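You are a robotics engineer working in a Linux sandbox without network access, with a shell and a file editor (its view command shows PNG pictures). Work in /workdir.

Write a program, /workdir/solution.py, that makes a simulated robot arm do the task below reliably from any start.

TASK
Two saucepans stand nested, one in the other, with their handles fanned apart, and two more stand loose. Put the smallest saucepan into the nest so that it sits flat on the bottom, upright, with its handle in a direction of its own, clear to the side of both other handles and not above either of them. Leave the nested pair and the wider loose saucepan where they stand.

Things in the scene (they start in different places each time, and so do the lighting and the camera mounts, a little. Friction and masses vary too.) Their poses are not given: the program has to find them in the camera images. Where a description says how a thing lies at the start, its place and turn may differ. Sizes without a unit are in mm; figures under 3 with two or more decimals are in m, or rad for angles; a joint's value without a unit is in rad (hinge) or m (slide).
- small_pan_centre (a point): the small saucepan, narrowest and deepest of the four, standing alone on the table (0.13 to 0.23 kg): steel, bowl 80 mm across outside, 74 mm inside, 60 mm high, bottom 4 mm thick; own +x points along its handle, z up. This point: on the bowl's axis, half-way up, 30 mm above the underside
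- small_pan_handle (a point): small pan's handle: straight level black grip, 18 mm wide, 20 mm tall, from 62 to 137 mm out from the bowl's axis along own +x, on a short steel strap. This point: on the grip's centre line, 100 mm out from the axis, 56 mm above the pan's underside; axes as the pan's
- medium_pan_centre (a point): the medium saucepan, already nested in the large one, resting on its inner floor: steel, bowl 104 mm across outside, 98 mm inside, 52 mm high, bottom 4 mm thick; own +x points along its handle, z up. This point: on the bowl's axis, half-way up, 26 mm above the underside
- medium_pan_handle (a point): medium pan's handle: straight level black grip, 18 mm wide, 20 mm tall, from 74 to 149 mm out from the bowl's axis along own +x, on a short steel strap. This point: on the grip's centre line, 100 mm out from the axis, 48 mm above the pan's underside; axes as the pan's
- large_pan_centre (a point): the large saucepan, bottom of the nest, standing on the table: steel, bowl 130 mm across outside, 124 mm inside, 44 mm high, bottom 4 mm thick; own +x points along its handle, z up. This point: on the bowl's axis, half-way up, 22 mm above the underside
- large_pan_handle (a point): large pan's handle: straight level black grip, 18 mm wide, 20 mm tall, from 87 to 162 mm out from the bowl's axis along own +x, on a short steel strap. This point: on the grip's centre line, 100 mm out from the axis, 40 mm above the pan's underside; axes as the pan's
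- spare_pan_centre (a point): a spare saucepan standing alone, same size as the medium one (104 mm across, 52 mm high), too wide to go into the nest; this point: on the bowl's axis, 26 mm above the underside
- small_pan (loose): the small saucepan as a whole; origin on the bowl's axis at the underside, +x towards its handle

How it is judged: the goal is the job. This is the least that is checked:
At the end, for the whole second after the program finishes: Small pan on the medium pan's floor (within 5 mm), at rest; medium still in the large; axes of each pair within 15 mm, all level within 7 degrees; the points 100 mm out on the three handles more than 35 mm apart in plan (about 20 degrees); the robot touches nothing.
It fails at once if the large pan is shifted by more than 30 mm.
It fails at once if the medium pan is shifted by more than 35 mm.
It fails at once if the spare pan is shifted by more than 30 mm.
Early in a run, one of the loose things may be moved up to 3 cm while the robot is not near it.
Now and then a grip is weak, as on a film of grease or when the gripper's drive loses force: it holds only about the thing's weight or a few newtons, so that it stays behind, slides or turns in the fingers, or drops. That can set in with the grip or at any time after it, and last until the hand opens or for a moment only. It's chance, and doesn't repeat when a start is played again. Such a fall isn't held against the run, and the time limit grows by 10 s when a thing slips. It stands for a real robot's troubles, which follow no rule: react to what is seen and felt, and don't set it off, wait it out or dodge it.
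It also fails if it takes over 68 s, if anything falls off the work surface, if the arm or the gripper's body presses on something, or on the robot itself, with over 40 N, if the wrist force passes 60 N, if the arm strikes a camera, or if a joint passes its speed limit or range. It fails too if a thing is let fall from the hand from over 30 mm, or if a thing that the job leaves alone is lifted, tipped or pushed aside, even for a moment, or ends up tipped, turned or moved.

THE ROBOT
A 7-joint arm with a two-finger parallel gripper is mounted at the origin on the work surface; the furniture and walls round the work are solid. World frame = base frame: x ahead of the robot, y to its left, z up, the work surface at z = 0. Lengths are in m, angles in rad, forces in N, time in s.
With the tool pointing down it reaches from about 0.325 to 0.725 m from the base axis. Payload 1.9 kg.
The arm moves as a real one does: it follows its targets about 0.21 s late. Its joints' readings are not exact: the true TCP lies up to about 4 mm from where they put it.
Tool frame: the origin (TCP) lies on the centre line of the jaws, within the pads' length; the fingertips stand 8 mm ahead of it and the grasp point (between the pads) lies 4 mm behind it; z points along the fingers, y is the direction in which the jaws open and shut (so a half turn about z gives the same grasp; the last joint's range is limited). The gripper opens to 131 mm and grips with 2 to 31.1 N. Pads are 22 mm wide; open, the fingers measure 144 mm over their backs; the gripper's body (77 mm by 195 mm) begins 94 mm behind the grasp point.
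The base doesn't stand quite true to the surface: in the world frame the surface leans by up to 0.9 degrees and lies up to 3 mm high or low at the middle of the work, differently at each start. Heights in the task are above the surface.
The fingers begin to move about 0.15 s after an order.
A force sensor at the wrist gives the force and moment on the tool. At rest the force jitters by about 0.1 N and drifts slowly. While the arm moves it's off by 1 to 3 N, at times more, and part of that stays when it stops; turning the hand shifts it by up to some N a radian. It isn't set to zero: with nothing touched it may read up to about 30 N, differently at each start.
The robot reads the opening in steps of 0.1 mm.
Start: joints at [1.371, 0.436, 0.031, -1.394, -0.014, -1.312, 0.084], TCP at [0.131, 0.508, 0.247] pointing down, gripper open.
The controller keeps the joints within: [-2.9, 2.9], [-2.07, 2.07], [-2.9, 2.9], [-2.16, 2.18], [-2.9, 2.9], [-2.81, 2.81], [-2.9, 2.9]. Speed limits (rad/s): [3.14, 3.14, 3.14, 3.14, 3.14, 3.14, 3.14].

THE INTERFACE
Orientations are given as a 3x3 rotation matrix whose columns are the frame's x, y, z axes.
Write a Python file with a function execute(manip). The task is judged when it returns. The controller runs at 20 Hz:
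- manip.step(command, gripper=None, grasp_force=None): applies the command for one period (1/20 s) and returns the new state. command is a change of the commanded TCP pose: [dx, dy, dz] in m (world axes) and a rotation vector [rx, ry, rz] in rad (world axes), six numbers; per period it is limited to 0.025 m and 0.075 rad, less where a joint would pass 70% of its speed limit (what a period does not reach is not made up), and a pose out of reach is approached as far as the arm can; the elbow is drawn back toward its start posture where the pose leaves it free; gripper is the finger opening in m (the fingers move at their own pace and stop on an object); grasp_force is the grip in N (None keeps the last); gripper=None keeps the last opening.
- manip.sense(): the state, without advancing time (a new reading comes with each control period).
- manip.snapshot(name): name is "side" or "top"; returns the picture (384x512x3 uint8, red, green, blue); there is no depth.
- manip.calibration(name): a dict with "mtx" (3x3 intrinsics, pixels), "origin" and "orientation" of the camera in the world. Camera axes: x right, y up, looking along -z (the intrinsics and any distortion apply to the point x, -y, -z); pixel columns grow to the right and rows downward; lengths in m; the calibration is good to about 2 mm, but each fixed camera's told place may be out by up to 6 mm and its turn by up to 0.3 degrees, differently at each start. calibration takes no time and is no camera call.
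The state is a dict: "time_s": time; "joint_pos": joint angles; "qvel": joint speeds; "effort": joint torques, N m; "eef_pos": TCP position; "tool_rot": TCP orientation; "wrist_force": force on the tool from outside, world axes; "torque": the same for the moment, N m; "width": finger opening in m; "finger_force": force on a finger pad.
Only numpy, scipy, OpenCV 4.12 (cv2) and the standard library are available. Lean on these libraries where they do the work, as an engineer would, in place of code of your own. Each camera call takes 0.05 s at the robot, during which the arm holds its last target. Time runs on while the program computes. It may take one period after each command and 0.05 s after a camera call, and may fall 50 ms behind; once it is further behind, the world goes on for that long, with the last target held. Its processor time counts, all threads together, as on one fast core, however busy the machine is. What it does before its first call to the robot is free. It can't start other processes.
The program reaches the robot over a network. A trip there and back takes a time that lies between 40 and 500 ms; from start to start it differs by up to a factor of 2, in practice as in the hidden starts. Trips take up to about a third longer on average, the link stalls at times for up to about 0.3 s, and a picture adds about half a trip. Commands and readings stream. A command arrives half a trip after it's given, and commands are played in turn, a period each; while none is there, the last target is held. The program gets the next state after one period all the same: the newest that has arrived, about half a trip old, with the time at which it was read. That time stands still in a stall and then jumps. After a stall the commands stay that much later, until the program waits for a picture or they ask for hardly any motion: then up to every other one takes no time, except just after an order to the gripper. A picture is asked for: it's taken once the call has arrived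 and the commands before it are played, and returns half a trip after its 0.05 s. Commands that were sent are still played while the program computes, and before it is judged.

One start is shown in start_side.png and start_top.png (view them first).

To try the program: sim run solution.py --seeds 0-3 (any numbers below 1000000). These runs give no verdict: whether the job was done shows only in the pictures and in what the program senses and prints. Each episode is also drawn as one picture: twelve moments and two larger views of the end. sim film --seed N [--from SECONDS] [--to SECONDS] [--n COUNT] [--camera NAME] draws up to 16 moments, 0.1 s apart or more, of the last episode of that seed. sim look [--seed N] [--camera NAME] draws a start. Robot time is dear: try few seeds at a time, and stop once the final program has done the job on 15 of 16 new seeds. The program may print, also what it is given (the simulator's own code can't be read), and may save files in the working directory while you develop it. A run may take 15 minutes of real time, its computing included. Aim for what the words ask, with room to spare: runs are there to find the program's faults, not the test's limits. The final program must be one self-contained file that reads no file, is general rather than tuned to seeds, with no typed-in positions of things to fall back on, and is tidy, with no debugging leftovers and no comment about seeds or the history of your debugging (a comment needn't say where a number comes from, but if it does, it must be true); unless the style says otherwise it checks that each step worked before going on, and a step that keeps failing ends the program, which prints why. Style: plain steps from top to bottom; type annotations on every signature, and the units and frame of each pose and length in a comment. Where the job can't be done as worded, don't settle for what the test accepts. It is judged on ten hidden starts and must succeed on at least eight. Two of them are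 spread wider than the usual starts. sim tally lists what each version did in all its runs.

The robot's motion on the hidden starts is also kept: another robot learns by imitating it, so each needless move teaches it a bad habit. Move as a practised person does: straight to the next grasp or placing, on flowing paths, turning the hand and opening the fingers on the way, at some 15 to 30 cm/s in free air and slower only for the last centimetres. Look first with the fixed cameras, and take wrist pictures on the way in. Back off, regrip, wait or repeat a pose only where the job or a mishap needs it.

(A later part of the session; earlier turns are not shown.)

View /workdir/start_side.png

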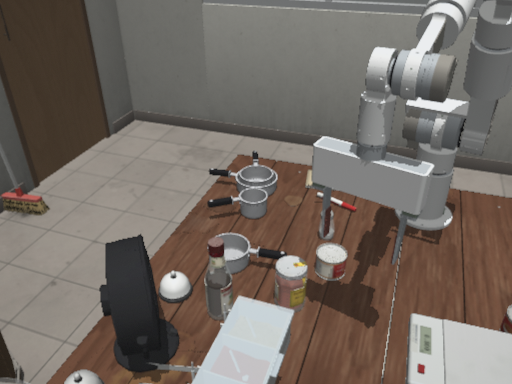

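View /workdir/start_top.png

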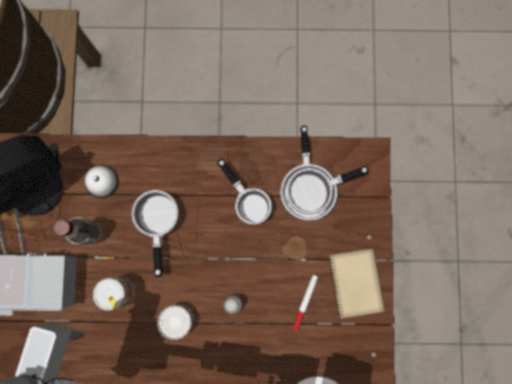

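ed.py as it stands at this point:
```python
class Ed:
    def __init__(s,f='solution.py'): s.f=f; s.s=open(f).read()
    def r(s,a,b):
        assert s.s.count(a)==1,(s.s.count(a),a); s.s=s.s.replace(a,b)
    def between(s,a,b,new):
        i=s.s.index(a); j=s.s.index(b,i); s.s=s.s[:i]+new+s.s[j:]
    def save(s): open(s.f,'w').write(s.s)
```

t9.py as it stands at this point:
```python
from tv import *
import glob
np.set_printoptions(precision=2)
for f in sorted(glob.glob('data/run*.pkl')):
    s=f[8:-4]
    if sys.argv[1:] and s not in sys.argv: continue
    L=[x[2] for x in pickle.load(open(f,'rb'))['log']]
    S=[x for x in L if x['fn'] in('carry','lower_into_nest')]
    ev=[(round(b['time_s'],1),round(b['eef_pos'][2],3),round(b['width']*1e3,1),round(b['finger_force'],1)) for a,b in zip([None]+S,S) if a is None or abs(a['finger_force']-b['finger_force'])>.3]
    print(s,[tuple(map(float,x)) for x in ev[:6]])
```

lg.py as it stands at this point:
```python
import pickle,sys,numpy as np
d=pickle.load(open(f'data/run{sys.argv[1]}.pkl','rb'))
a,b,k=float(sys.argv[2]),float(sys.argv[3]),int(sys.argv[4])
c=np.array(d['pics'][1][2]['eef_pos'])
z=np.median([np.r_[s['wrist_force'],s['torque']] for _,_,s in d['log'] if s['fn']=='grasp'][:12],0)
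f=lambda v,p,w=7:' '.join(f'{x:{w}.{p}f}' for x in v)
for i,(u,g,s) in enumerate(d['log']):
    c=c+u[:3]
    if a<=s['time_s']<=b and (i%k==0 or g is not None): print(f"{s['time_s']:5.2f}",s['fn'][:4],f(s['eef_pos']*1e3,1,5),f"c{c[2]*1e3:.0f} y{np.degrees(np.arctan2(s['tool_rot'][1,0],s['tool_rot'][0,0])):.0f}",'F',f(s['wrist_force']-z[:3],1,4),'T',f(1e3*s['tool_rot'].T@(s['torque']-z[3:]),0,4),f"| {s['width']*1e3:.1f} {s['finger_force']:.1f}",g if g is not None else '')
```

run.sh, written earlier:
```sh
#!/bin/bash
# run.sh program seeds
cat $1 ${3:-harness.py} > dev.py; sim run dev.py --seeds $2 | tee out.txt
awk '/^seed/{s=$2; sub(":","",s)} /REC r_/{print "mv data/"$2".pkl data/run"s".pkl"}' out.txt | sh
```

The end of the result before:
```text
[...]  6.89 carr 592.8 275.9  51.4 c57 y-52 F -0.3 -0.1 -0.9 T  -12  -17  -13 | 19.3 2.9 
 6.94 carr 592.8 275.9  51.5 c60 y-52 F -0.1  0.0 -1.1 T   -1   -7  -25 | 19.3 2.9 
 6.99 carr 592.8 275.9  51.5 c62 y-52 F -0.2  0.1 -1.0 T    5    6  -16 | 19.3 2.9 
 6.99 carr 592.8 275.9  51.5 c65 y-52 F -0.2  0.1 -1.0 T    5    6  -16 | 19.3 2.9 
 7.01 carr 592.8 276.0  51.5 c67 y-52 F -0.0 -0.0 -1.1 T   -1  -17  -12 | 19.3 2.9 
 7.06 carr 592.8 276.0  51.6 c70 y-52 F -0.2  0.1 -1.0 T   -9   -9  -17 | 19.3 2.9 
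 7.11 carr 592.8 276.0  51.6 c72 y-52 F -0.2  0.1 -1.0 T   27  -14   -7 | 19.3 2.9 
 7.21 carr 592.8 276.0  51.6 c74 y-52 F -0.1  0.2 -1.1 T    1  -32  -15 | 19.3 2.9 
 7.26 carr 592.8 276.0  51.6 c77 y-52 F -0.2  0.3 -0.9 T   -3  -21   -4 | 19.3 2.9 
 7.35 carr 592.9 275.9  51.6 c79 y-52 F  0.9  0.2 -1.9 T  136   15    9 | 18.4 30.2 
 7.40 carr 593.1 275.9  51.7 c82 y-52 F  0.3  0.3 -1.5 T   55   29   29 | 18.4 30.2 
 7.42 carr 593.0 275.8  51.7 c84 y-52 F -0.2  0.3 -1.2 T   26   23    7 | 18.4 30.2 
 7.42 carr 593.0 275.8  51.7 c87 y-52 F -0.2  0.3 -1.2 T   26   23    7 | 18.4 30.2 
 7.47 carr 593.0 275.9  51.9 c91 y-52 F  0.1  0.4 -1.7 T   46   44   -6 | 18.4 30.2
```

```bash
cd /workdir && cp solution.py v23.py && python3 - <<'E'
from ed import Ed
e=Ed()
e.r('''    """Go down round the handle and grip it: lightly first, so that it seats square between the pads."""''',
'''    """Go down round the handle and grip it, closing softly so as not to knock the pan askew."""''')
e.r('''            arm.wait(0.1)
            arm.tare(len(arm.readings) - count + 1)
            arm.fingers(0.0, LOOSE)
            arm.wait(2.0, lambda: shut() or blocked())
        if arm.holding and not blocked():
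            arm.fingers(0.0, FIRM)
            return
''','''            arm.tare(len(arm.readings) - count + 1)
            for width in np.geomspace(opening, GRIP_WIDTH - 0.002, 12):  # m
                arm.fingers(width, LOOSE)
                arm.wait(PERIOD)
            arm.fingers(0.0, FIRM)
            arm.wait(2.0, lambda: shut() or blocked())
        if arm.holding and not blocked():
            return
''')
e.save()
E
./run.sh solution.py 1004,102,103 | grep -v -E "REC|plan:|fit:|drawn"; python3 t9.py 1004 102 103;  python3 lg.py 1004 5.9 7.8 1
```

```text
seed 1004: ran (17.43 s, 0.53 s of it while the program computed)
  peaks (forces smoothed over 0.04 s; joint_speed as a share of its limit): {'wrist_N': 10.52, 'joint_speed': 0.35}
  printed:
      1.5 survey: L Pan([438.9 -23.9   0.1] yaw -42 tilt 0.0) M Pan([440.6 -23.2   3.4] yaw -111 tilt 0.0) Pan([499.4 239.7   0.6] yaw 27 tilt 0.0)
     11.2 find_held: Pan([436.6 -27.2  77.3] yaw 60 tilt 0.2) 0.394
    Done: the small pan sits in the nest.
seed 102: ran (16.09 s, 0.54 s of it while the program computed)
  peaks (forces smoothed over 0.04 s; joint_speed as a share of its limit): {'wrist_N': 5.3, 'joint_speed': 0.75}
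  printed:
      1.1 survey: L Pan([463.  -17.3  -1. ] yaw 33 tilt 0.0) M Pan([464.4 -17.8   2.1] yaw -36 tilt 0.0) Pan([492.7 213.7   0.6] yaw -85 tilt 0.0)
     10.5 find_held: Pan([472.3 -21.   68.1] yaw -108 tilt 5.1) 0.472
    Done: the small pan sits in the nest.
seed 103: ran (19.1 s, 0.41 s of it while the program computed)
  peaks (forces smoothed over 0.04 s; joint_speed as a share of its limit): {'wrist_N': 8.9, 'joint_speed': 0.47}
  printed:
      1.4 survey: L Pan([514.1  -7.1  -0.2] yaw -45 tilt 0.0) M Pan([513.1 -10.    3.6] yaw -110 tilt 0.0) Pan([559.4 346.8   0.9] yaw -52 tilt 0.0)
     11.9 find_held: Pan([524.4  -0.5  70.7] yaw 66 tilt 0.1) 0.556
    Done: the small pan sits in the nest.
3 run
1004 [(7.0, 0.05, 19.0, 28.5)]
102 [(6.4, 0.051, 18.8, 28.8), (10.6, 0.125, 17.8, 30.9)]
103 [(7.0, 0.052, 18.5, 30.1)]
 5.91 gras 545.0 272.6  89.7 c51 y27 F -0.1  0.3  0.4 T    2   -6    9 | 46.0 0.0 0.0313314455134671
 5.96 gras 543.7 272.2  85.4 c51 y27 F  0.2  0.0 -0.1 T   15  -38    4 | 46.0 0.0 0.028463354521363803
 5.98 gras 543.4 272.1  82.9 c51 y27 F  0.1  0.4  0.5 T    4   -2    3 | 46.0 0.0 0.025857809537086676
 6.01 gras 543.1 272.0  80.2 c51 y27 F  0.0  0.4  0.6 T  -20    1    9 | 46.0 0.0 0.02349077701134623
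 6.06 gras 542.2 272.1  74.1 c51 y27 F  0.6 -0.1  0.1 T   -4   -7   10 | 46.0 0.0 0.021340423433986053
 6.11 gras 541.0 272.4  67.8 c51 y27 F -0.0  0.4 -0.1 T   -1    6   -5 | 46.0 0.0 0.01938691394166538
 6.22 gras 540.2 272.1  57.3 c51 y27 F  0.0  0.1 -0.4 T   -2   -8   15 | 46.0 0.0 0.017612229361061764
 6.27 gras 540.3 271.9  55.1 c51 y27 F  0.1  0.1 -0.4 T   -2   18    8 | 46.0 0.0 0.016
 6.28 gras 540.4 271.8  54.5 c51 y27 F -0.0  0.1 -0.3 T   -5  -13    1 | 46.0 0.0 0.0
 6.33 gras 540.5 271.8  53.2 c51 y27 F  0.0  0.3 -0.4 T  -13   -8    3 | 46.0 0.0 
 6.38 gras 540.7 271.9  52.4 c51 y27 F  0.2  0.1 -0.5 T    3  -12   -1 | 44.6 0.0 
 6.49 gras 540.9 272.0  51.6 c51 y27 F  0.2  0.0 -0.0 T   38   -5   13 | 37.4 0.1 
 6.54 gras 540.9 272.1  51.3 c51 y27 F  0.2  0.4 -0.1 T   21   19    9 | 34.1 0.0 
 6.61 gras 540.7 272.1  50.9 c51 y27 F  0.2  0.4  0.1 T   20   22   -5 | 30.2 0.1 
 6.66 gras 540.6 272.0  50.6 c51 y27 F  0.1  0.2 -0.2 T   26   21   -5 | 27.4 0.1 
 6.69 gras 540.6 271.9  50.4 c51 y27 F -0.1  0.4 -0.1 T   23   16   -0 | 25.5 0.1 
 6.72 gras 540.5 271.9  50.3 c51 y27 F -0.2  0.4 -0.1 T   27   22   21 | 23.9 0.0 
 6.78 gras 540.5 271.8  50.1 c51 y27 F -0.1  0.5 -0.3 T   24   20   -4 | 21.6 0.0 
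 6.83 gras 540.4 271.9  50.2 c51 y27 F  0.2  0.6 -0.1 T  157   35  134 | 19.8 9.4 
 6.88 gras 540.4 271.8  50.2 c51 y27 F  0.1  0.1 -0.5 T    4   13    3 | 19.0 28.4 
 6.93 gras 540.4 271.7  50.2 c51 y27 F  0.0  0.4 -0.7 T   31   24    7 | 19.0 28.5 
 7.00 carr 540.4 271.7  50.2 c51 y27 F -0.2  0.4 -0.8 T   35    9   -1 | 19.0 28.5 
 7.05 carr 540.3 271.7  50.3 c54 y27 F -0.0  0.3 -0.7 T    8   -0   -4 | 19.0 28.5 
 7.10 carr 540.3 271.7  50.3 c56 y27 F  0.0  0.4 -1.0 T   25   -0    6 | 19.0 28.5 
 7.12 carr 540.3 271.7  50.3 c59 y27 F -0.0  0.3 -1.0 T   16    2  -11 | 19.0 28.5 
 7.17 carr 540.4 271.7  50.4 c61 y27 F -0.2  0.4 -1.0 T   26    0    9 | 19.0 28.5 
 7.22 carr 540.5 271.7  50.4 c63 y27 F  0.1  0.2 -1.2 T   -4    5    3 | 19.0 28.5 
 7.27 carr 540.5 271.7  50.5 c66 y27 F  0.1  0.3 -1.0 T   -3    7    2 | 19.0 28.4 
 7.30 carr 540.6 271.7  50.5 c68 y27 F  0.1  0.3 -1.1 T  -22   11  -10 | 19.0 28.4 
 7.35 carr 540.6 271.7  50.5 c71 y27 F  0.0  0.2 -1.2 T  -14   28  -12 | 19.0 28.4 
 7.40 carr 540.6 271.7  50.6 c73 y27 F -0.1  0.1 -1.3 T  -10   18   -6 | 19.0 28.4 
 7.49 carr 540.6 271.8  50.6 c76 y27 F -0.1  0.0 -1.3 T  -17   40   -8 | 19.0 28.4 
 7.54 carr 540.6 271.8  50.7 c78 y27 F -0.0 -0.0 -1.5 T    0   44  -23 | 19.0 28.4 
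 7.59 carr 540.7 271.9  51.2 c81 y27 F  0.2  0.1 -1.7 T   -8  118    5 | 19.0 28.5 
 7.64 carr 540.4 271.8  52.3 c83 y27 F  0.1  0.2 -1.8 T    1  107    1 | 19.0 28.5 
 7.69 carr 540.0 271.6  53.9 c86 y27 F -0.5  0.3 -1.8 T  -20   84   -3 | 19.0 28.5 
 7.73 carr 540.0 271.6  55.5 c89 y27 F -0.6  0.2 -2.0 T   -6   73  -10 | 19.0 28.5 
 7.78 carr 540.3 271.6  57.9 c95 y27 F  0.1  0.1 -2.0 T   -5   95  -11 | 19.0 28.5
```

```bash
cd /workdir && python3 lg.py 102 8.4 10.9 1 | tail -22; cp v23.py solution.py && python3 - <<'E'
from ed import Ed
e=Ed()
e.r('''    """Go down round the handle and grip it: lightly first, so that it seats square between the pads."""''',
'''    """Go down round the handle and grip it.

    Full force is used only if the handle seats square. Pads that stick well enough to catch it askew
    need less, and under full force a slip would let it snap straight and jerk the wrist.
    """''')
e.r('''            arm.fingers(0.0, LOOSE)
            arm.wait(2.0, lambda: shut() or blocked())
        if arm.holding and not blocked():
            arm.fingers(0.0, FIRM)
            return
''','''            arm.fingers(0.0, FIRM / 2)
            arm.wait(2.0, lambda: shut() or blocked())
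        if arm.holding and not blocked():
            if arm.state["width"] < GRIP_WIDTH + 0.0004:
                arm.fingers(0.0, FIRM)
            return
''')
e.save()
E
./run.sh solution.py 1004,102,103 | grep -v -E "REC|plan:|fit:|drawn"; python3 t9.py 1004 102 103; python3 t9.py | cut -c1-120
```

```text
 8.42 carr 474.0 115.9 172.7 c174 y93 F -0.2  0.9 -1.8 T    3  -67   13 | 18.8 28.7 
 8.47 carr 473.5 109.3 175.8 c174 y92 F  0.1  0.9 -1.7 T  -26  -72  -11 | 18.8 28.7 
 8.50 carr 472.9 104.3 177.3 c173 y92 F -0.1  0.7 -1.5 T  -48  -32    7 | 18.8 28.7 
 8.52 carr 472.4 101.5 177.8 c171 y92 F -0.7  1.4 -2.3 T  -33  -20   -0 | 18.8 28.7 
 8.57 carr 470.6  92.0 178.8 c168 y91 F -0.2  0.6 -2.6 T   -4  -57    6 | 18.8 28.7 
 8.66 carr 466.7  71.1 179.7 c164 y89 F -0.4  1.3 -2.0 T   13  -86  -15 | 18.8 28.7 
 8.71 carr 465.0  58.5 180.1 c159 y87 F -0.3  0.8 -1.5 T  -14  -96    3 | 18.8 28.7 
 8.76 carr 463.0  45.7 180.4 c152 y86 F -0.3  0.1 -1.8 T  -10  -93   -1 | 18.8 28.7 
 8.81 carr 461.0  32.6 180.6 c144 y85 F  0.5  0.3 -2.6 T   -3 -103   -6 | 18.8 28.7 
 8.86 carr 458.9  19.3 180.7 c137 y83 F -0.2  0.6 -2.0 T  -12  -94   22 | 18.8 28.7 
 8.91 carr 456.7   5.9 180.8 c130 y82 F -0.5  1.2 -1.6 T   -3 -102    6 | 18.8 28.7 
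 8.93 carr 455.6  -0.9 180.8 c125 y81 F -0.6 -0.2 -0.8 T   -8 -112   -2 | 18.8 28.7 
 8.93 carr 455.6  -0.9 180.8 c121 y81 F -0.6 -0.2 -0.8 T   -8 -112   -2 | 18.8 28.7 
 8.97 carr 453.8 -11.9 180.9 c119 y80 F -0.5 -0.3 -1.4 T   -7 -135    9 | 18.8 28.7 
 9.03 carr 451.7 -24.8 180.9 c118 y79 F -0.2 -0.3 -1.3 T  -19 -153   15 | 18.8 28.7 
10.59 lowe 440.2 -92.1 124.7 c118 y72 F -0.2  0.5 -1.9 T   -0  -88    5 | 17.8 30.9 
10.64 lowe 440.2 -92.1 124.7 c118 y72 F -0.3  0.4 -1.7 T   13 -110    2 | 17.8 30.9 
10.70 lowe 440.2 -92.1 124.7 c116 y72 F -0.3  0.5 -2.0 T    6 -104    8 | 17.8 30.9 
10.75 lowe 440.2 -92.1 124.7 c114 y72 F -0.2  0.6 -1.9 T   16 -104   18 | 17.8 30.9 
10.80 lowe 440.2 -92.1 124.7 c110 y72 F -0.3  0.4 -1.7 T    7 -100   -7 | 17.8 30.9 
10.85 lowe 440.2 -92.1 124.7 c107 y72 F -0.3  0.4 -1.8 T   -7 -124    5 | 17.8 30.9 
10.89 lowe 440.2 -92.1 124.7 c103 y72 F -0.3  0.4 -1.9 T   15 -106   -4 | 17.8 30.9 
seed 1004: ran (17.25 s, 0.53 s of it while the program computed)
  peaks (forces smoothed over 0.04 s; joint_speed as a share of its limit): {'wrist_N': 7.87, 'joint_speed': 0.34}
  printed:
      1.5 survey: L Pan([438.9 -23.9   0.1] yaw -42 tilt 0.0) M Pan([440.6 -23.2   3.4] yaw -111 tilt 0.0) Pan([499.4 239.7   0.6] yaw 27 tilt 0.0)
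     11.1 find_held: Pan([441.3 -31.5  75.8] yaw 60 tilt 0.6) 0.475
    Done: the small pan sits in the nest.
seed 102: ran (29.72 s, 0.66 s of it while the program computed)
  peaks (forces smoothed over 0.04 s; joint_speed as a share of its limit): {'wrist_N': 4.5, 'joint_speed': 0.27}
  printed:
      1.1 survey: L Pan([463.  -17.3  -1. ] yaw 33 tilt 0.0) M Pan([464.4 -17.8   2.1] yaw -36 tilt 0.0) Pan([492.7 213.7   0.6] yaw -85 tilt 0.0)
    Mishap: the pan did not come up with the hand.
    The fingers have missed the handle.
    Mishap: the pan did not come up with the hand.
     24.2 find_held: Pan([474.4 -14.4  72.5] yaw -108 tilt 0.6) 0.453
    Done: the small pan sits in the nest.
seed 103: ran (18.71 s, 0.33 s of it while the program computed)
  peaks (forces smoothed over 0.04 s; joint_speed as a share of its limit): {'wrist_N': 6.77, 'joint_speed': 0.47}
  printed:
      1.4 survey: L Pan([514.1  -7.1  -0.2] yaw -45 tilt 0.0) M Pan([513.1 -10.    3.6] yaw -110 tilt 0.0) Pan([559.4 346.8   0.9] yaw -52 tilt 0.0)
     11.9 find_held: Pan([520.5   1.6  71.3] yaw 66 tilt 0.6) 0.560
    Done: the small pan sits in the nest.
3 run
1004 [(6.7, 0.051, 19.1, 14.4), (7.4, 0.053, 17.9, 15.6)]
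102 [(6.2, 0.052, 19.1, 14.5), (6.3, 0.051, 18.4, 6.0), (6.3, 0.051, 18.0, 4.4), (7.3, 0.072, 13.4, 0.0), (7.9, 0.071, 0.4, 1.8), (7.9, 0.067, 0.4, 1.3)]
103 [(6.8, 0.051, 18.5, 15.1), (7.6, 0.054, 17.9, 15.4)]
0 [(4.9, 0.054, 18.2, 29.7)]
1 [(5.9, 0.051, 18.0, 30.5)]
10 [(5.2, 0.054, 17.9, 30.6), (8.5, 0.128, 18.0, 2.0)]
100 [(5.6, 0.049, 17.8, 31.0)]
1000 [(6.0, 0.051, 18.0, 30.5), (6.1, 0.05, 17.8, 29.3), (6.7, 0.062, 17.8, 31.0)]
1001 [(5.8, 0.053, 17.8, 30.9)]
1002 [(5.1, 0.05, 18.2, 29.9)]
1003 [(5.4, 0.054, 17.9, 30.7)]
1004 [(6.7, 0.051, 19.1, 14.4), (7.4, 0.053, 17.9, 15.6)]
1005 [(5.8, 0.05, 18.0, 30.4)]
1006 [(5.7, 0.052, 17.8, 31.0)]
1007 [(5.6, 0.05, 17.8, 31.0)]
101 [(4.9, 0.049, 18.0, 30.3)]
102 [(6.2, 0.052, 19.1, 14.5), (6.3, 0.051, 18.4, 6.0), (6.3, 0.051, 18.0, 4.4), (7.3, 0.072, 13.4, 0.0), (7.9, 0.071, 0
103 [(6.8, 0.051, 18.5, 15.1), (7.6, 0.054, 17.9, 15.4)]
104 [(5.1, 0.051, 18.1, 30.2)]
105 [(5.8, 0.05, 17.9, 30.7)]
106 [(5.7, 0.052, 17.9, 30.8)]
107 [(5.3, 0.05, 18.2, 29.8)]
11 [(6.3, 0.05, 19.2, 1.9), (7.5, 0.072, 9.5, 0.0), (8.3, 0.071, 0.5, 1.2), (8.4, 0.058, 0.4, 0.5), (8.6, 0.053, 3.9, 0.
13 [(8.7, 0.053, 17.3, 29.4), (10.5, 0.154, 18.0, 1.8), (10.5, 0.154, 11.9, 0.0)]
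14 [(5.8, 0.051, 18.0, 30.4), (8.1, 0.151, 19.5, 0.0), (19.3, 0.052, 17.9, 30.8)]
15 [(5.6, 0.051, 17.8, 31.0), (7.5, 0.15, 18.0, 2.0), (16.7, 0.052, 17.8, 31.0)]
16 [(6.4, 0.051, 18.3, 2.0), (9.2, 0.051, 17.8, 31.0), (9.3, 0.051, 19.4, 0.0), (12.9, 0.053, 17.9, 30.8)]
18 [(5.9, 0.052, 17.8, 30.9), (8.0, 0.181, 18.0, 2.0), (16.1, 0.052, 18.1, 30.0)]
2 [(5.1, 0.053, 18.0, 30.7)]
20 [(5.7, 0.048, 17.9, 30.7)]
22 [(5.6, 0.05, 17.9, 30.5), (9.8, 0.127, 18.0, 2.0), (10.2, 0.126, 18.3, 0.1)]
23 [(6.2, 0.051, 18.2, 29.9)]
24 [(5.7, 0.054, 18.2, 29.8), (8.0, 0.182, 18.6, 1.9), (8.2, 0.181, 17.8, 31.0), (17.2, 0.053, 18.2, 29.9)]
25 [(4.9, 0.05, 17.8, 31.0)]
3 [(5.2, 0.05, 18.0, 30.6), (12.1, 0.054, 17.8, 31.0)]
4 [(5.5, 0.051, 17.8, 30.9)]
5 [(5.5, 0.053, 17.8, 30.8)]
52 [(6.0, 0.05, 17.9, 30.7), (8.1, 0.181, 17.8, 31.0)]
58 [(6.0, 0.053, 17.9, 30.7)]
59 [(5.8, 0.051, 18.4, 29.6)]
6 [(5.7, 0.052, 17.8, 30.9)]
7 [(6.4, 0.05, 18.2, 29.9), (8.5, 0.151, 18.5, 1.8), (9.8, 0.125, 24.0, 0.0), (11.7, 0.082, 0.4, 0.8), (11.7, 0.08, 0.4,
77 [(5.5, 0.051, 17.9, 30.6)]
8 [(5.8, 0.052, 17.8, 30.9)]
9 [(7.2, 0.051, 18.0, 30.3), (9.1, 0.151, 18.4, 2.1)]
```

```bash
cd /workdir && python3 lg.py 102 6.0 22 2; sim tally | tail -3; sim film --seed 102 --from 6 --to 21 --n 16 --camera side
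```

```text
 6.06 gras 476.1 132.9  51.6 c44 y95 F -0.7 -0.3  1.1 T  190  -81   56 | 19.2 14.3 
 6.15 carr 476.5 133.1  51.6 c45 y95 F -0.6  0.2  1.5 T  127   21  -23 | 19.1 14.5 
 6.27 carr 475.8 133.1  51.0 c50 y94 F -0.0  0.6 -0.9 T -182   53  194 | 18.4 6.0 
 6.37 carr 476.2 133.0  51.0 c55 y95 F -0.4 -0.1 -0.1 T  -89   25   40 | 18.0 4.2 
 6.42 carr 476.4 133.0  50.8 c59 y95 F -0.1  0.2 -0.1 T  -59   24   -5 | 18.0 4.1 
 6.48 carr 476.5 133.0  50.8 c64 y95 F -0.1 -0.0 -0.4 T  -47  -14   21 | 18.0 4.1 
 6.48 carr 476.5 133.0  50.8 c69 y95 F -0.1 -0.0 -0.4 T  -47  -14   21 | 18.0 4.1 
 6.75 carr 475.6 132.7  55.9 c74 y95 F -0.4  0.1 -0.3 T  -71    2   11 | 18.0 4.1 
 6.85 carr 475.8 132.9  59.3 c79 y95 F -0.4  0.2 -0.4 T   26    2  -11 | 17.9 4.1 
 6.96 carr 475.8 132.9  60.6 c82 y95 F -0.3  0.1 -0.6 T   17    9   -9 | 17.9 4.1 
 7.05 carr 475.7 132.9  62.6 c76 y95 F -0.4  0.6 -1.1 T   13    4  -11 | 17.9 4.1 
 7.16 carr 475.9 132.9  66.9 c66 y95 F -0.6  0.3 -0.6 T   56    7  -19 | 17.9 4.1 
 7.27 carr 476.2 132.9  72.0 c56 y95 F -0.8 -0.0  0.1 T   63  -39   -3 | 13.4 0.0 
 7.36 carr 476.6 133.0  76.6 c51 y95 F  0.0  0.3 -0.4 T  -16   -6    1 | 2.0 0.0 0.046
 7.43 carr 476.4 133.0  80.1 c51 y95 F  0.2  0.5 -0.4 T    7   -2   -9 | 0.5 0.0 
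 7.56 carr 476.8 133.1  86.1 c51 y95 F -0.4  0.1  0.3 T    7   -2    2 | 0.5 0.0 
 7.67 carr 476.9 133.2  86.0 c51 y95 F  0.0  0.2 -0.1 T   20   16    1 | 0.5 0.0 
 7.76 carr 477.5 133.4  81.5 c51 y95 F -0.0  0.2 -0.3 T   -9    4    5 | 0.5 0.0 
 7.84 carr 476.7 133.1  74.0 c51 y95 F  0.1  0.2 -0.2 T   12   -3    4 | 0.4 0.0 
 7.93 carr 477.4 131.2  66.9 c51 y95 F  0.5 -1.5  2.2 T  -54 -355    3 | 0.4 1.3 
 8.04 carr 475.7 132.7  60.7 c51 y95 F -0.5 -0.6  0.3 T   63 -133   12 | 9.2 0.6 
 8.17 carr 476.1 133.3  59.0 c51 y95 F -0.1 -0.1  0.3 T   13   -6    7 | 34.2 0.2 
 8.26 carr 476.1 133.9  58.5 c54 y95 F -0.1  0.4  0.2 T  -11   62  -14 | 44.3 0.1 
 8.34 carr 476.2 133.7  58.4 c63 y95 F -0.0  0.4  0.2 T  -24   47    8 | 45.7 0.1 
 8.47 carr 476.2 133.4  58.3 c77 y95 F -0.1  0.2  0.2 T    4   37   14 | 45.9 0.2 
 8.52 carr 476.2 133.2  58.2 c89 y95 F -0.1  0.2  0.2 T  -15   25  -18 | 46.0 0.2 
 8.66 carr 476.1 133.0  58.1 c95 y95 F -0.2  0.2  0.4 T    1   34    0 | 46.0 0.2 
 8.76 reac 475.8 132.9  58.4 c96 y95 F -0.1  0.4 -0.0 T    4   46   -6 | 46.0 0.1 0.046
 8.86 reac 474.8 132.6  62.5 c91 y95 F -0.5  0.5 -0.4 T   13   31  -10 | 46.0 0.1 
 8.93 reac 475.4 132.9  69.4 c89 y95 F -0.6  0.1  0.6 T   18   62   -5 | 46.0 0.1 
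10.18 gras 476.3 133.0  96.1 c89 y95 F -0.3  0.3  0.1 T   -9   -9   -8 | 46.0 0.0 0.046
10.22 gras 476.3 133.0  96.1 c89 y95 F -0.2  0.4  0.0 T   -4   -9   -8 | 46.0 0.0 
10.37 gras 476.2 133.0  96.1 c87 y95 F -0.3  0.4 -0.0 T   17   16   -3 | 46.0 0.0 
10.46 gras 476.3 133.0  96.1 c81 y95 F -0.3  0.2 -0.0 T   -2   11   -1 | 46.0 0.0 
10.55 gras 476.3 133.0  96.1 c70 y95 F -0.2  0.4 -0.0 T   -2   -4    2 | 46.0 0.0 
10.66 gras 476.1 133.6  96.1 c57 y95 F -0.4 -0.2 -0.0 T    3  -25    1 | 46.0 0.0 
10.77 gras 475.3 138.4  95.2 c48 y95 F  0.0  0.5 -0.1 T   -0   22  -10 | 46.0 0.0 
10.87 gras 474.8 141.9  93.2 c46 y95 F  0.1  0.1  0.4 T  -10   -5   12 | 46.0 0.0 
10.95 gras 474.3 145.0  88.9 c46 y95 F -0.1  0.1  0.5 T  -19   24    0 | 46.0 0.0 
11.00 gras 474.0 146.3  84.7 c46 y95 F -0.2  0.7  0.4 T   -3   28    7 | 46.0 0.0 0.0
11.04 gras 473.8 146.8  80.5 c46 y95 F -0.3  0.5  0.9 T   -1   17   11 | 46.0 0.0 
11.17 gras 474.4 146.4  67.7 c46 y95 F  0.7 -0.2  2.1 T -143 -112   22 | 46.0 0.8 
11.23 gras 473.9 146.6  61.9 c46 y95 F  0.3 -0.4  1.0 T -115 -136   34 | 46.0 0.7 
11.33 gras 472.6 147.8  55.9 c46 y95 F -0.2 -0.1  0.7 T  -81  -97   24 | 46.0 0.5 
11.43 gras 473.4 147.5  54.2 c46 y95 F  0.6 -0.6  1.0 T -113 -150   17 | 43.6 0.6 
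11.51 gras 473.4 147.9  53.6 c46 y95 F  0.4 -0.5  0.8 T  -94 -142    1 | 31.1 0.5 
11.64 gras 472.9 147.9  52.9 c46 y95 F -0.1 -0.4  0.9 T  -10 -169    2 | 5.2 0.6 
11.72 gras 472.8 148.0  52.7 c46 y95 F -0.3 -0.5  0.6 T    7 -135  -14 | 0.9 0.7 
11.73 gras 472.9 148.1  52.7 c46 y95 F -0.2 -0.1  0.8 T   -4 -119   -2 | 0.7 0.7 0.026
11.88 gras 473.0 148.3  52.6 c52 y95 F -0.2 -0.0  0.5 T   -3  -54    7 | 0.5 0.4 
11.97 gras 473.0 148.3  52.6 c64 y95 F -0.2 -0.1  0.4 T  -13  -48    0 | 0.5 0.3 
12.12 gras 473.1 148.2  52.6 c79 y95 F -0.2  0.0  0.3 T  -14   -5  -15 | 0.5 0.3 
12.24 gras 473.1 148.2  52.5 c87 y95 F -0.2  0.1  0.2 T   -5    2   22 | 0.4 0.2 
12.33 gras 473.0 148.1  52.6 c91 y95 F  0.1  0.1  0.1 T   -6   21   -2 | 0.7 0.1 
12.47 gras 471.6 147.6  56.8 c91 y95 F -0.2  0.3 -0.3 T   14   36  -11 | 20.7 0.1 
12.55 gras 472.3 148.0  64.7 c91 y95 F -0.4 -0.0  0.2 T   20   50   -4 | 25.0 0.1 
12.64 gras 473.3 148.2  75.8 c91 y95 F  0.0  0.4  0.5 T  -20   26   -7 | 25.9 0.0 
12.72 gras 473.8 147.7  84.3 c91 y95 F -0.4 -0.3  0.2 T   -7   -0   -6 | 26.0 0.0 
12.87 gras 473.7 147.8  94.0 c91 y95 F -0.2  0.2  0.1 T   10   10    5 | 26.0 0.0 
12.97 gras 473.2 147.6  96.0 c91 y95 F -0.2  0.2 -0.2 T  -22    2    0 | 26.0 0.0 
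13.06 gras 473.1 147.5  96.7 c90 y95 F -0.3  0.3 -0.3 T   -6  -15   -7 | 26.0 0.0 0.057999999999999996
13.16 gras 473.1 147.4  97.1 c84 y95 F -0.1  0.2 -0.1 T   10   20   -8 | 26.0 0.0 
13.26 gras 473.1 147.6  97.3 c72 y95 F -0.3  0.2 -0.0 T  -14   -2  -21 | 26.0 0.0 
13.37 gras 473.1 147.8  97.4 c59 y95 F -0.4  0.2  0.0 T    4   29  -12 | 26.0 0.0 
13.46 gras 473.1 148.0  97.4 c50 y95 F -0.2  0.1 -0.2 T    8    3   12 | 26.0 0.0 
13.52 gras 473.6 148.3  97.3 c47 y95 F -0.3  0.2 -0.0 T   15   -8   -5 | 29.5 0.0 
13.64 gras 474.3 148.7  91.5 c47 y95 F -0.3  0.2  0.4 T   -5   12   -9 | 51.8 0.0 
13.69 gras 474.1 148.5  86.6 c47 y95 F -0.2 -0.1  0.5 T   -0  -12   12 | 55.8 0.0 0.0
13.76 gras 473.8 148.3  79.0 c47 y95 F -0.1  0.1 -0.3 T    1    5   -9 | 57.5 0.0 
13.85 gras 473.6 147.7  68.8 c47 y95 F -0.2 -0.5  0.9 T -106 -162   31 | 57.9 0.5 
13.94 gras 473.6 147.4  61.4 c47 y95 F  0.5 -0.4  0.7 T -108 -142   29 | 58.0 0.4 
14.03 gras 473.1 147.9  57.0 c47 y95 F  0.2 -0.4  0.3 T  -75 -122   10 | 58.0 0.4 
14.15 gras 473.6 148.0  55.2 c47 y95 F  0.4 -0.6  0.7 T -112 -162   16 | 57.2 0.4 
14.27 gras 473.6 148.1  54.6 c47 y95 F  0.1 -0.2  0.6 T  -78 -120   -8 | 38.1 0.4 
14.30 gras 473.5 148.2  54.5 c47 y95 F  0.2 -0.4  0.3 T  -53 -108    6 | 31.2 0.3 
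14.42 gras 473.1 148.4  54.0 c47 y95 F -0.0 -0.4  0.4 T  -95  -98   14 | 16.5 13.7 
14.57 carr 473.5 148.4  54.0 c48 y95 F  0.3  0.2  0.6 T -132  -58   43 | 16.0 13.2 0.0
14.65 carr 473.5 148.4  54.0 c52 y95 F  0.5 -0.1  0.6 T -130 -111   31 | 16.0 13.2 
14.74 carr 473.5 148.4  53.9 c57 y95 F  0.2 -0.2  0.7 T -125  -87   28 | 16.0 13.2 
14.83 carr 473.4 148.4  53.9 c62 y95 F  0.4 -0.0  0.5 T -138  -88   43 | 16.0 13.2 
14.93 carr 473.1 148.5  53.8 c67 y95 F -0.5  0.2 -0.3 T  -11   26   -8 | 6.0 0.0 
14.97 carr 472.6 148.6  53.5 c67 y95 F -0.3  0.2 -0.3 T   31   -2    1 | 2.1 0.8 0.046
15.03 carr 472.5 148.4  53.7 c67 y95 F -0.1  0.3 -0.0 T   38   -1   -7 | 0.7 0.1 
15.12 carr 471.7 148.2  55.1 c67 y95 F -0.3  0.7 -0.5 T  -11   33   -8 | 0.4 0.0 
15.25 carr 472.6 148.5  60.8 c67 y95 F -0.5  0.2 -0.1 T   19   25   -4 | 0.4 0.1 
15.34 carr 472.7 148.5  65.2 c67 y95 F -0.7  0.3  0.3 T    3   67  -16 | 0.4 0.1 
15.41 carr 473.2 148.4  68.6 c67 y95 F -0.2  0.4  0.4 T   10   64  -15 | 0.4 0.1 
15.55 carr 473.3 148.1  72.7 c67 y95 F -0.5  0.1  0.3 T   39   49    3 | 9.2 0.1 
15.65 carr 473.2 147.8  73.4 c67 y95 F -0.2  0.2 -0.1 T   -9   -5    5 | 28.9 0.0 
15.74 carr 473.2 147.9  73.7 c70 y95 F -0.1  0.2 -0.2 T   -1    9   11 | 43.1 0.0 
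15.84 carr 473.2 147.9  73.9 c79 y95 F  0.0  0.3 -0.4 T   -0  -10    4 | 45.6 0.0 
15.96 carr 473.2 148.0  74.1 c93 y95 F -0.2  0.2 -0.1 T   -8    9   -5 | 45.9 0.0 
16.03 carr 473.2 148.0  74.1 c105 y95 F -0.0  0.2 -0.0 T    5   -3    6 | 46.0 0.0 
16.15 carr 473.0 147.9  74.8 c111 y95 F -0.2  0.0 -0.4 T  -14   -1    4 | 46.0 0.0 
16.27 reac 473.3 148.0  78.5 c111 y95 F -0.2  0.1 -0.3 T  -21   16   10 | 46.0 0.0 0.046
16.34 reac 472.8 148.0  82.2 c106 y95 F -0.4  0.3 -0.4 T   -1   -1    1 | 46.0 0.0 
16.44 reac 473.1 148.1  92.0 c98 y95 F -0.1  0.3 -0.5 T   13   -3  -12 | 46.0 0.0 
16.55 reac 473.9 148.5 104.6 c93 y95 F -0.4  0.5  0.5 T   -5   24   13 | 46.0 0.0 
17.79 gras 473.3 148.2  98.9 c92 y95 F -0.1  0.3 -0.2 T   -1    4   -8 | 46.0 0.0 0.046
17.91 gras 473.3 148.2  98.9 c92 y95 F -0.3  0.2 -0.1 T   15   13    2 | 46.0 0.0 
18.02 gras 473.3 148.2  98.9 c92 y95 F -0.2  0.2 -0.3 T    1   17   15 | 46.0 0.0 
18.08 gras 473.3 148.2  98.9 c92 y95 F -0.1  0.4 -0.1 T  -12  -10    5 | 46.0 0.0 
18.18 gras 473.3 148.3  98.9 c92 y95 F -0.2  0.2  0.0 T   -5    0   18 | 46.0 0.0 
18.27 gras 473.1 149.1  98.7 c92 y95 F -0.1  0.2 -0.0 T   -5   -4   -2 | 46.0 0.0 
18.42 gras 473.3 153.2  98.5 c92 y98 F  0.2 -0.2 -0.3 T    8   -7   -1 | 46.0 0.0 
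18.50 gras 473.9 157.8  98.7 c91 y100 F  0.4 -0.1  0.2 T   -9  -13   -8 | 46.0 0.0 
18.62 gras 474.6 165.1  98.6 c88 y104 F -0.7 -0.3  0.1 T   -3    7    8 | 46.0 0.0 
18.73 gras 475.3 172.6  98.6 c78 y108 F -0.3  0.3 -0.3 T    6   -4   -1 | 46.0 0.0 
18.82 gras 475.9 179.2  98.5 c64 y112 F  0.3  0.5  0.2 T   -1    0   -4 | 46.0 0.0 
18.93 gras 476.5 186.6  98.3 c52 y115 F  0.0  0.4 -0.2 T    5   10  -13 | 46.0 0.0 
19.02 gras 476.8 191.2  96.8 c46 y118 F -0.2  0.2  0.3 T  -11   20  -17 | 46.0 0.0 
19.10 gras 477.7 194.3  92.8 c46 y119 F  0.1  0.3  0.1 T   -3   15    1 | 46.0 0.0 
19.22 gras 478.0 196.6  81.6 c46 y121 F  0.4 -0.4 -0.3 T    4    2  -21 | 46.0 0.0 0.0
19.28 gras 477.3 197.5  73.3 c46 y121 F -0.1  0.6 -0.6 T   -4    7   -9 | 46.0 0.0 
19.38 gras 476.9 197.5  63.6 c46 y121 F -0.6 -0.0 -0.4 T   12    0  -15 | 46.0 0.0 
19.44 gras 477.0 197.3  58.8 c46 y121 F -0.1  0.2 -0.2 T   -4   -1  -10 | 46.0 0.0 
19.60 gras 477.5 197.5  54.2 c46 y121 F -0.1  0.4 -0.2 T   -2    6    2 | 46.0 0.0 
19.72 gras 477.6 197.6  53.4 c46 y121 F -0.2  0.1  0.0 T   -2   -4  -12 | 35.8 0.0 
19.82 gras 477.2 197.2  53.0 c46 y121 F -0.6 -1.0  1.6 T  175  -57   23 | 19.2 14.3 
19.91 carr 477.3 197.3  53.0 c46 y121 F -0.2 -0.1  1.6 T   65  -12  -31 | 19.0 14.5 
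19.97 carr 477.3 197.3  52.9 c51 y121 F -0.1  0.1  2.0 T  100   42  -20 | 19.0 14.5 
20.10 carr 477.3 197.3  52.9 c56 y121 F -0.3 -0.3  2.4 T  160   49  -35 | 19.0 14.5 
20.19 carr 477.3 197.2  52.8 c61 y121 F -0.4 -0.4  2.8 T  191   17  -50 | 19.0 14.5 
20.27 carr 477.4 197.2  52.8 c66 y121 F -0.6 -0.5  2.9 T  234   41  -51 | 19.0 14.5 
20.38 carr 477.4 197.3  52.9 c71 y121 F -0.7 -0.5  2.3 T  233    1  -60 | 19.0 14.6 
20.46 carr 477.1 197.6  53.2 c76 y121 F  0.3 -0.3 -0.9 T  -30  -66  -23 | 19.0 14.4 
20.62 carr 477.1 197.9  59.1 c81 y121 F  0.6  0.2 -2.0 T -149 -145   22 | 17.9 15.5 
20.71 carr 477.1 197.6  63.8 c90 y121 F -0.2  0.3 -2.2 T   18 -113  -24 | 17.9 15.5 
20.81 carr 477.2 197.6  68.8 c104 y121 F -0.2  0.0 -2.2 T   -6 -127  -25 | 17.9 15.5 
20.90 carr 477.4 197.6  73.4 c125 y121 F -0.4  0.1 -2.2 T    4 -119  -17 | 17.9 15.5 
20.98 carr 477.4 197.6  77.2 c146 y121 F -0.2  0.2 -2.0 T  -15 -119  -18 | 17.9 15.5 
21.12 carr 477.2 197.5  84.9 c160 y121 F  0.2  0.5 -1.8 T   -7 -126  -25 | 17.9 15.5 
21.18 carr 477.0 197.4  88.7 c169 y121 F  0.1  0.1 -2.2 T   -7 -123  -29 | 17.9 15.5 
21.30 carr 477.0 197.4 100.9 c174 y121 F -0.3 -0.1 -2.7 T    5 -114   -4 | 17.9 15.5 
21.40 carr 477.3 197.5 116.8 c175 y121 F -0.3 -0.2 -2.8 T   -9 -108  -14 | 17.9 15.5 
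21.47 carr 477.6 197.6 129.5 c175 y121 F -0.5  0.2 -2.0 T  -23 -112  -21 | 17.9 15.5 
21.56 carr 477.7 197.2 146.4 c175 y121 F  0.2  1.0 -1.5 T  -26  -79  -15 | 17.9 15.5 
21.72 carr 476.7 188.6 168.1 c175 y120 F  0.0  1.0 -2.1 T   -5  -61  -16 | 17.9 15.5 
21.81 carr 475.9 178.8 175.4 c175 y118 F -0.2  1.1 -1.8 T   16  -60  -25 | 17.9 15.5 
21.93 carr 474.2 160.0 180.0 c175 y115 F -0.0  1.2 -1.3 T  -52  -54  -10 | 17.9 15.5 
version 24, dev.py: 3 runs, on seeds 102-103,1004; peak wrist force 10 N, highest fall 0 mm, largest shift of a thing to be left alone 0 mm
version 25, dev.py: 3 runs, on seeds 102-103,1004; peak wrist force 8 N, highest fall 0 mm, largest shift of a thing to be left alone 0 mm
The program as it stands hasn't run.
picture: /workdir/pics/part_3_102.png
```

View /workdir/pics/part_3_102.png

```bash
cd /workdir && cp data/run102.pkl data/weak102.pkl; cat tv.py | head -30; python3 - <<'E'
import pickle,cv2,numpy as np
d=pickle.load(open('data/weak102.pkl','rb'))
for i,(n,p,s,k) in enumerate(d['pics']): print(i,n,round(s['time_s'],1),s['fn'])
E
```

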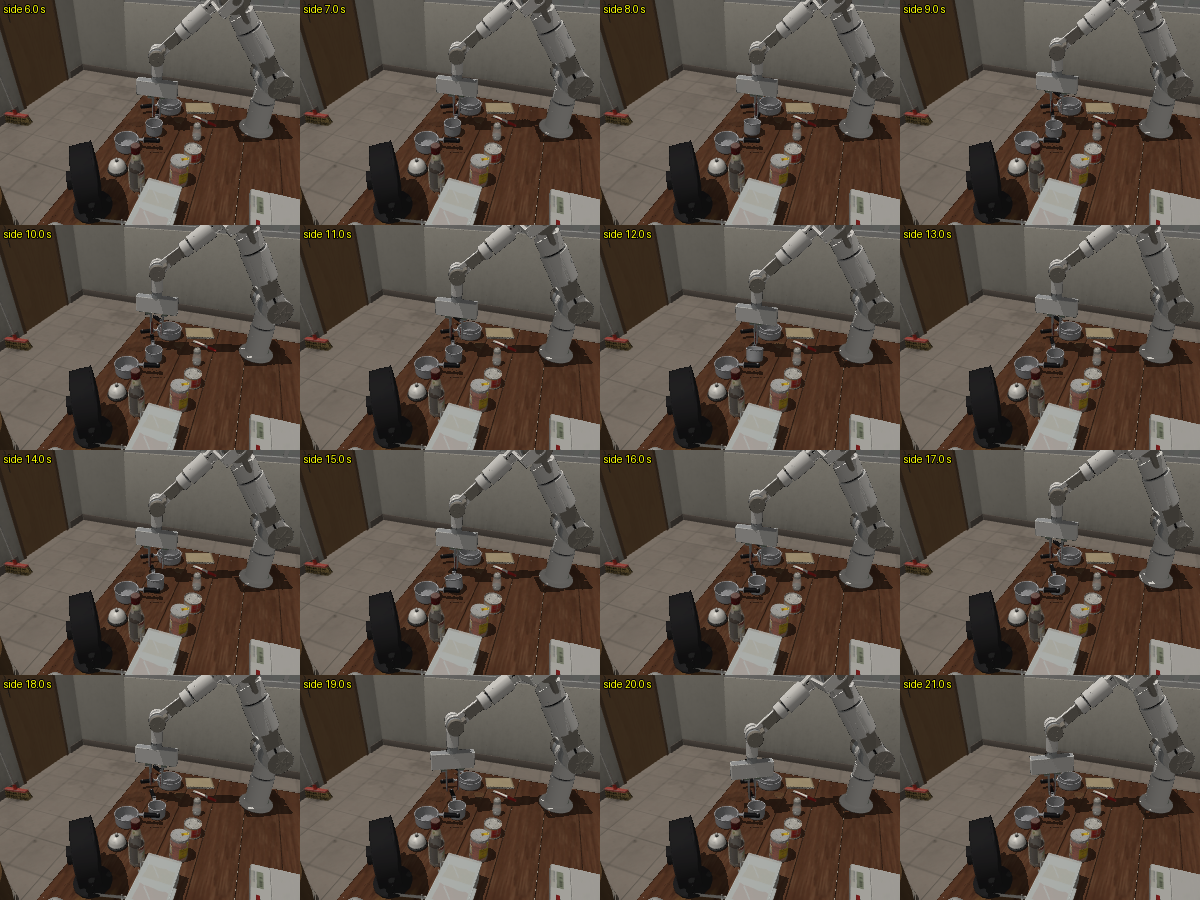

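```text
import pickle,time,sys,cv2,numpy as np, solution as V
from solution import *
np.set_printoptions(precision=3,suppress=True,linewidth=200)
class M:
    def __init__(s,d): s.d=d
    def calibration(s,n): return s.d['cal_'+n]
    def sense(s): return s.d['state']
    def snapshot(s,n): return s.d[n]
def draw(img,cam,pans,k):
    img=img.copy(); img[...,2]=img[...,2]*(.5+.5*cam.clear)
    im=cv2.resize(img[...,::-1],None,fx=k,fy=k,interpolation=cv2.INTER_CUBIC)
    a=np.linspace(0,6.283,24)
    for p,c in zip(pans,[(255,0,0),(0,255,0),(0,255,255),(0,0,255)]):
        pts=np.r_[np.c_[np.cos(a)*p.radius,np.sin(a)*p.radius,0*a+p.height]@p.rot.T+p.pos,p.handle()]
        for z in cam.project(pts): cv2.circle(im,(int((z.real+.5)*k),int((z.imag+.5)*k)),1,c,-1)
    return im
if __name__=='__main__':
  d0=pickle.load(open('data/s0.pkl','rb'))
  for s in range(80):
    d=dict(d0,top=cv2.imread(f'looks/top_{s}.png')[...,::-1],side=d0['side']*0)
    t=time.process_time(); C=Cameras(Camera(M(d),'top',.4),Camera(M(d),'side',.6))
    try: sc,sm=survey(C); a=Arm(M(d)); h,y=plan(a,C.top,sc,sm)
    except StepFailed as e: print(s,e); continue
    g=in_nest(sc,y,ENTRY); vis=sample(C.top.clear_of_arm(*h.tcp(g),.02),C.top.project(g.point(CIRCLE*.04+.06*UP))[None]).mean()
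    D=lambda x:round(np.degrees(x))
    print(s,np.array([match((C.top,),p,p.pos[None],p.rot[None])[0] for p in (*sc[:3],sm)]),round(plan_length(sc.medium.pos-sc.large.pos)*1000),D(wrap(sc.medium.yaw-sc.large.yaw)),'| yaw',D(y),'space',D(handle_spacing(sc,y)),'spin',D(a.spin_to(*h.tcp(sm))),D(a.spin_to(*h.tcp(g))-a.spin_to(*h.tcp(sm))),'vis %.2f'%vis,round(time.process_time()-t,2))
0 top 0.3 survey
1 side 0.8 survey
2 side 4.3 reach
3 side 9.6 reach
4 top 10.1 reach
5 side 17.2 reach
6 top 17.7 reach
7 top 23.4 lower_into_nest
8 side 23.9 lower_into_nest
9 top 27.6 check_placed
10 side 28.2 check_placed
```

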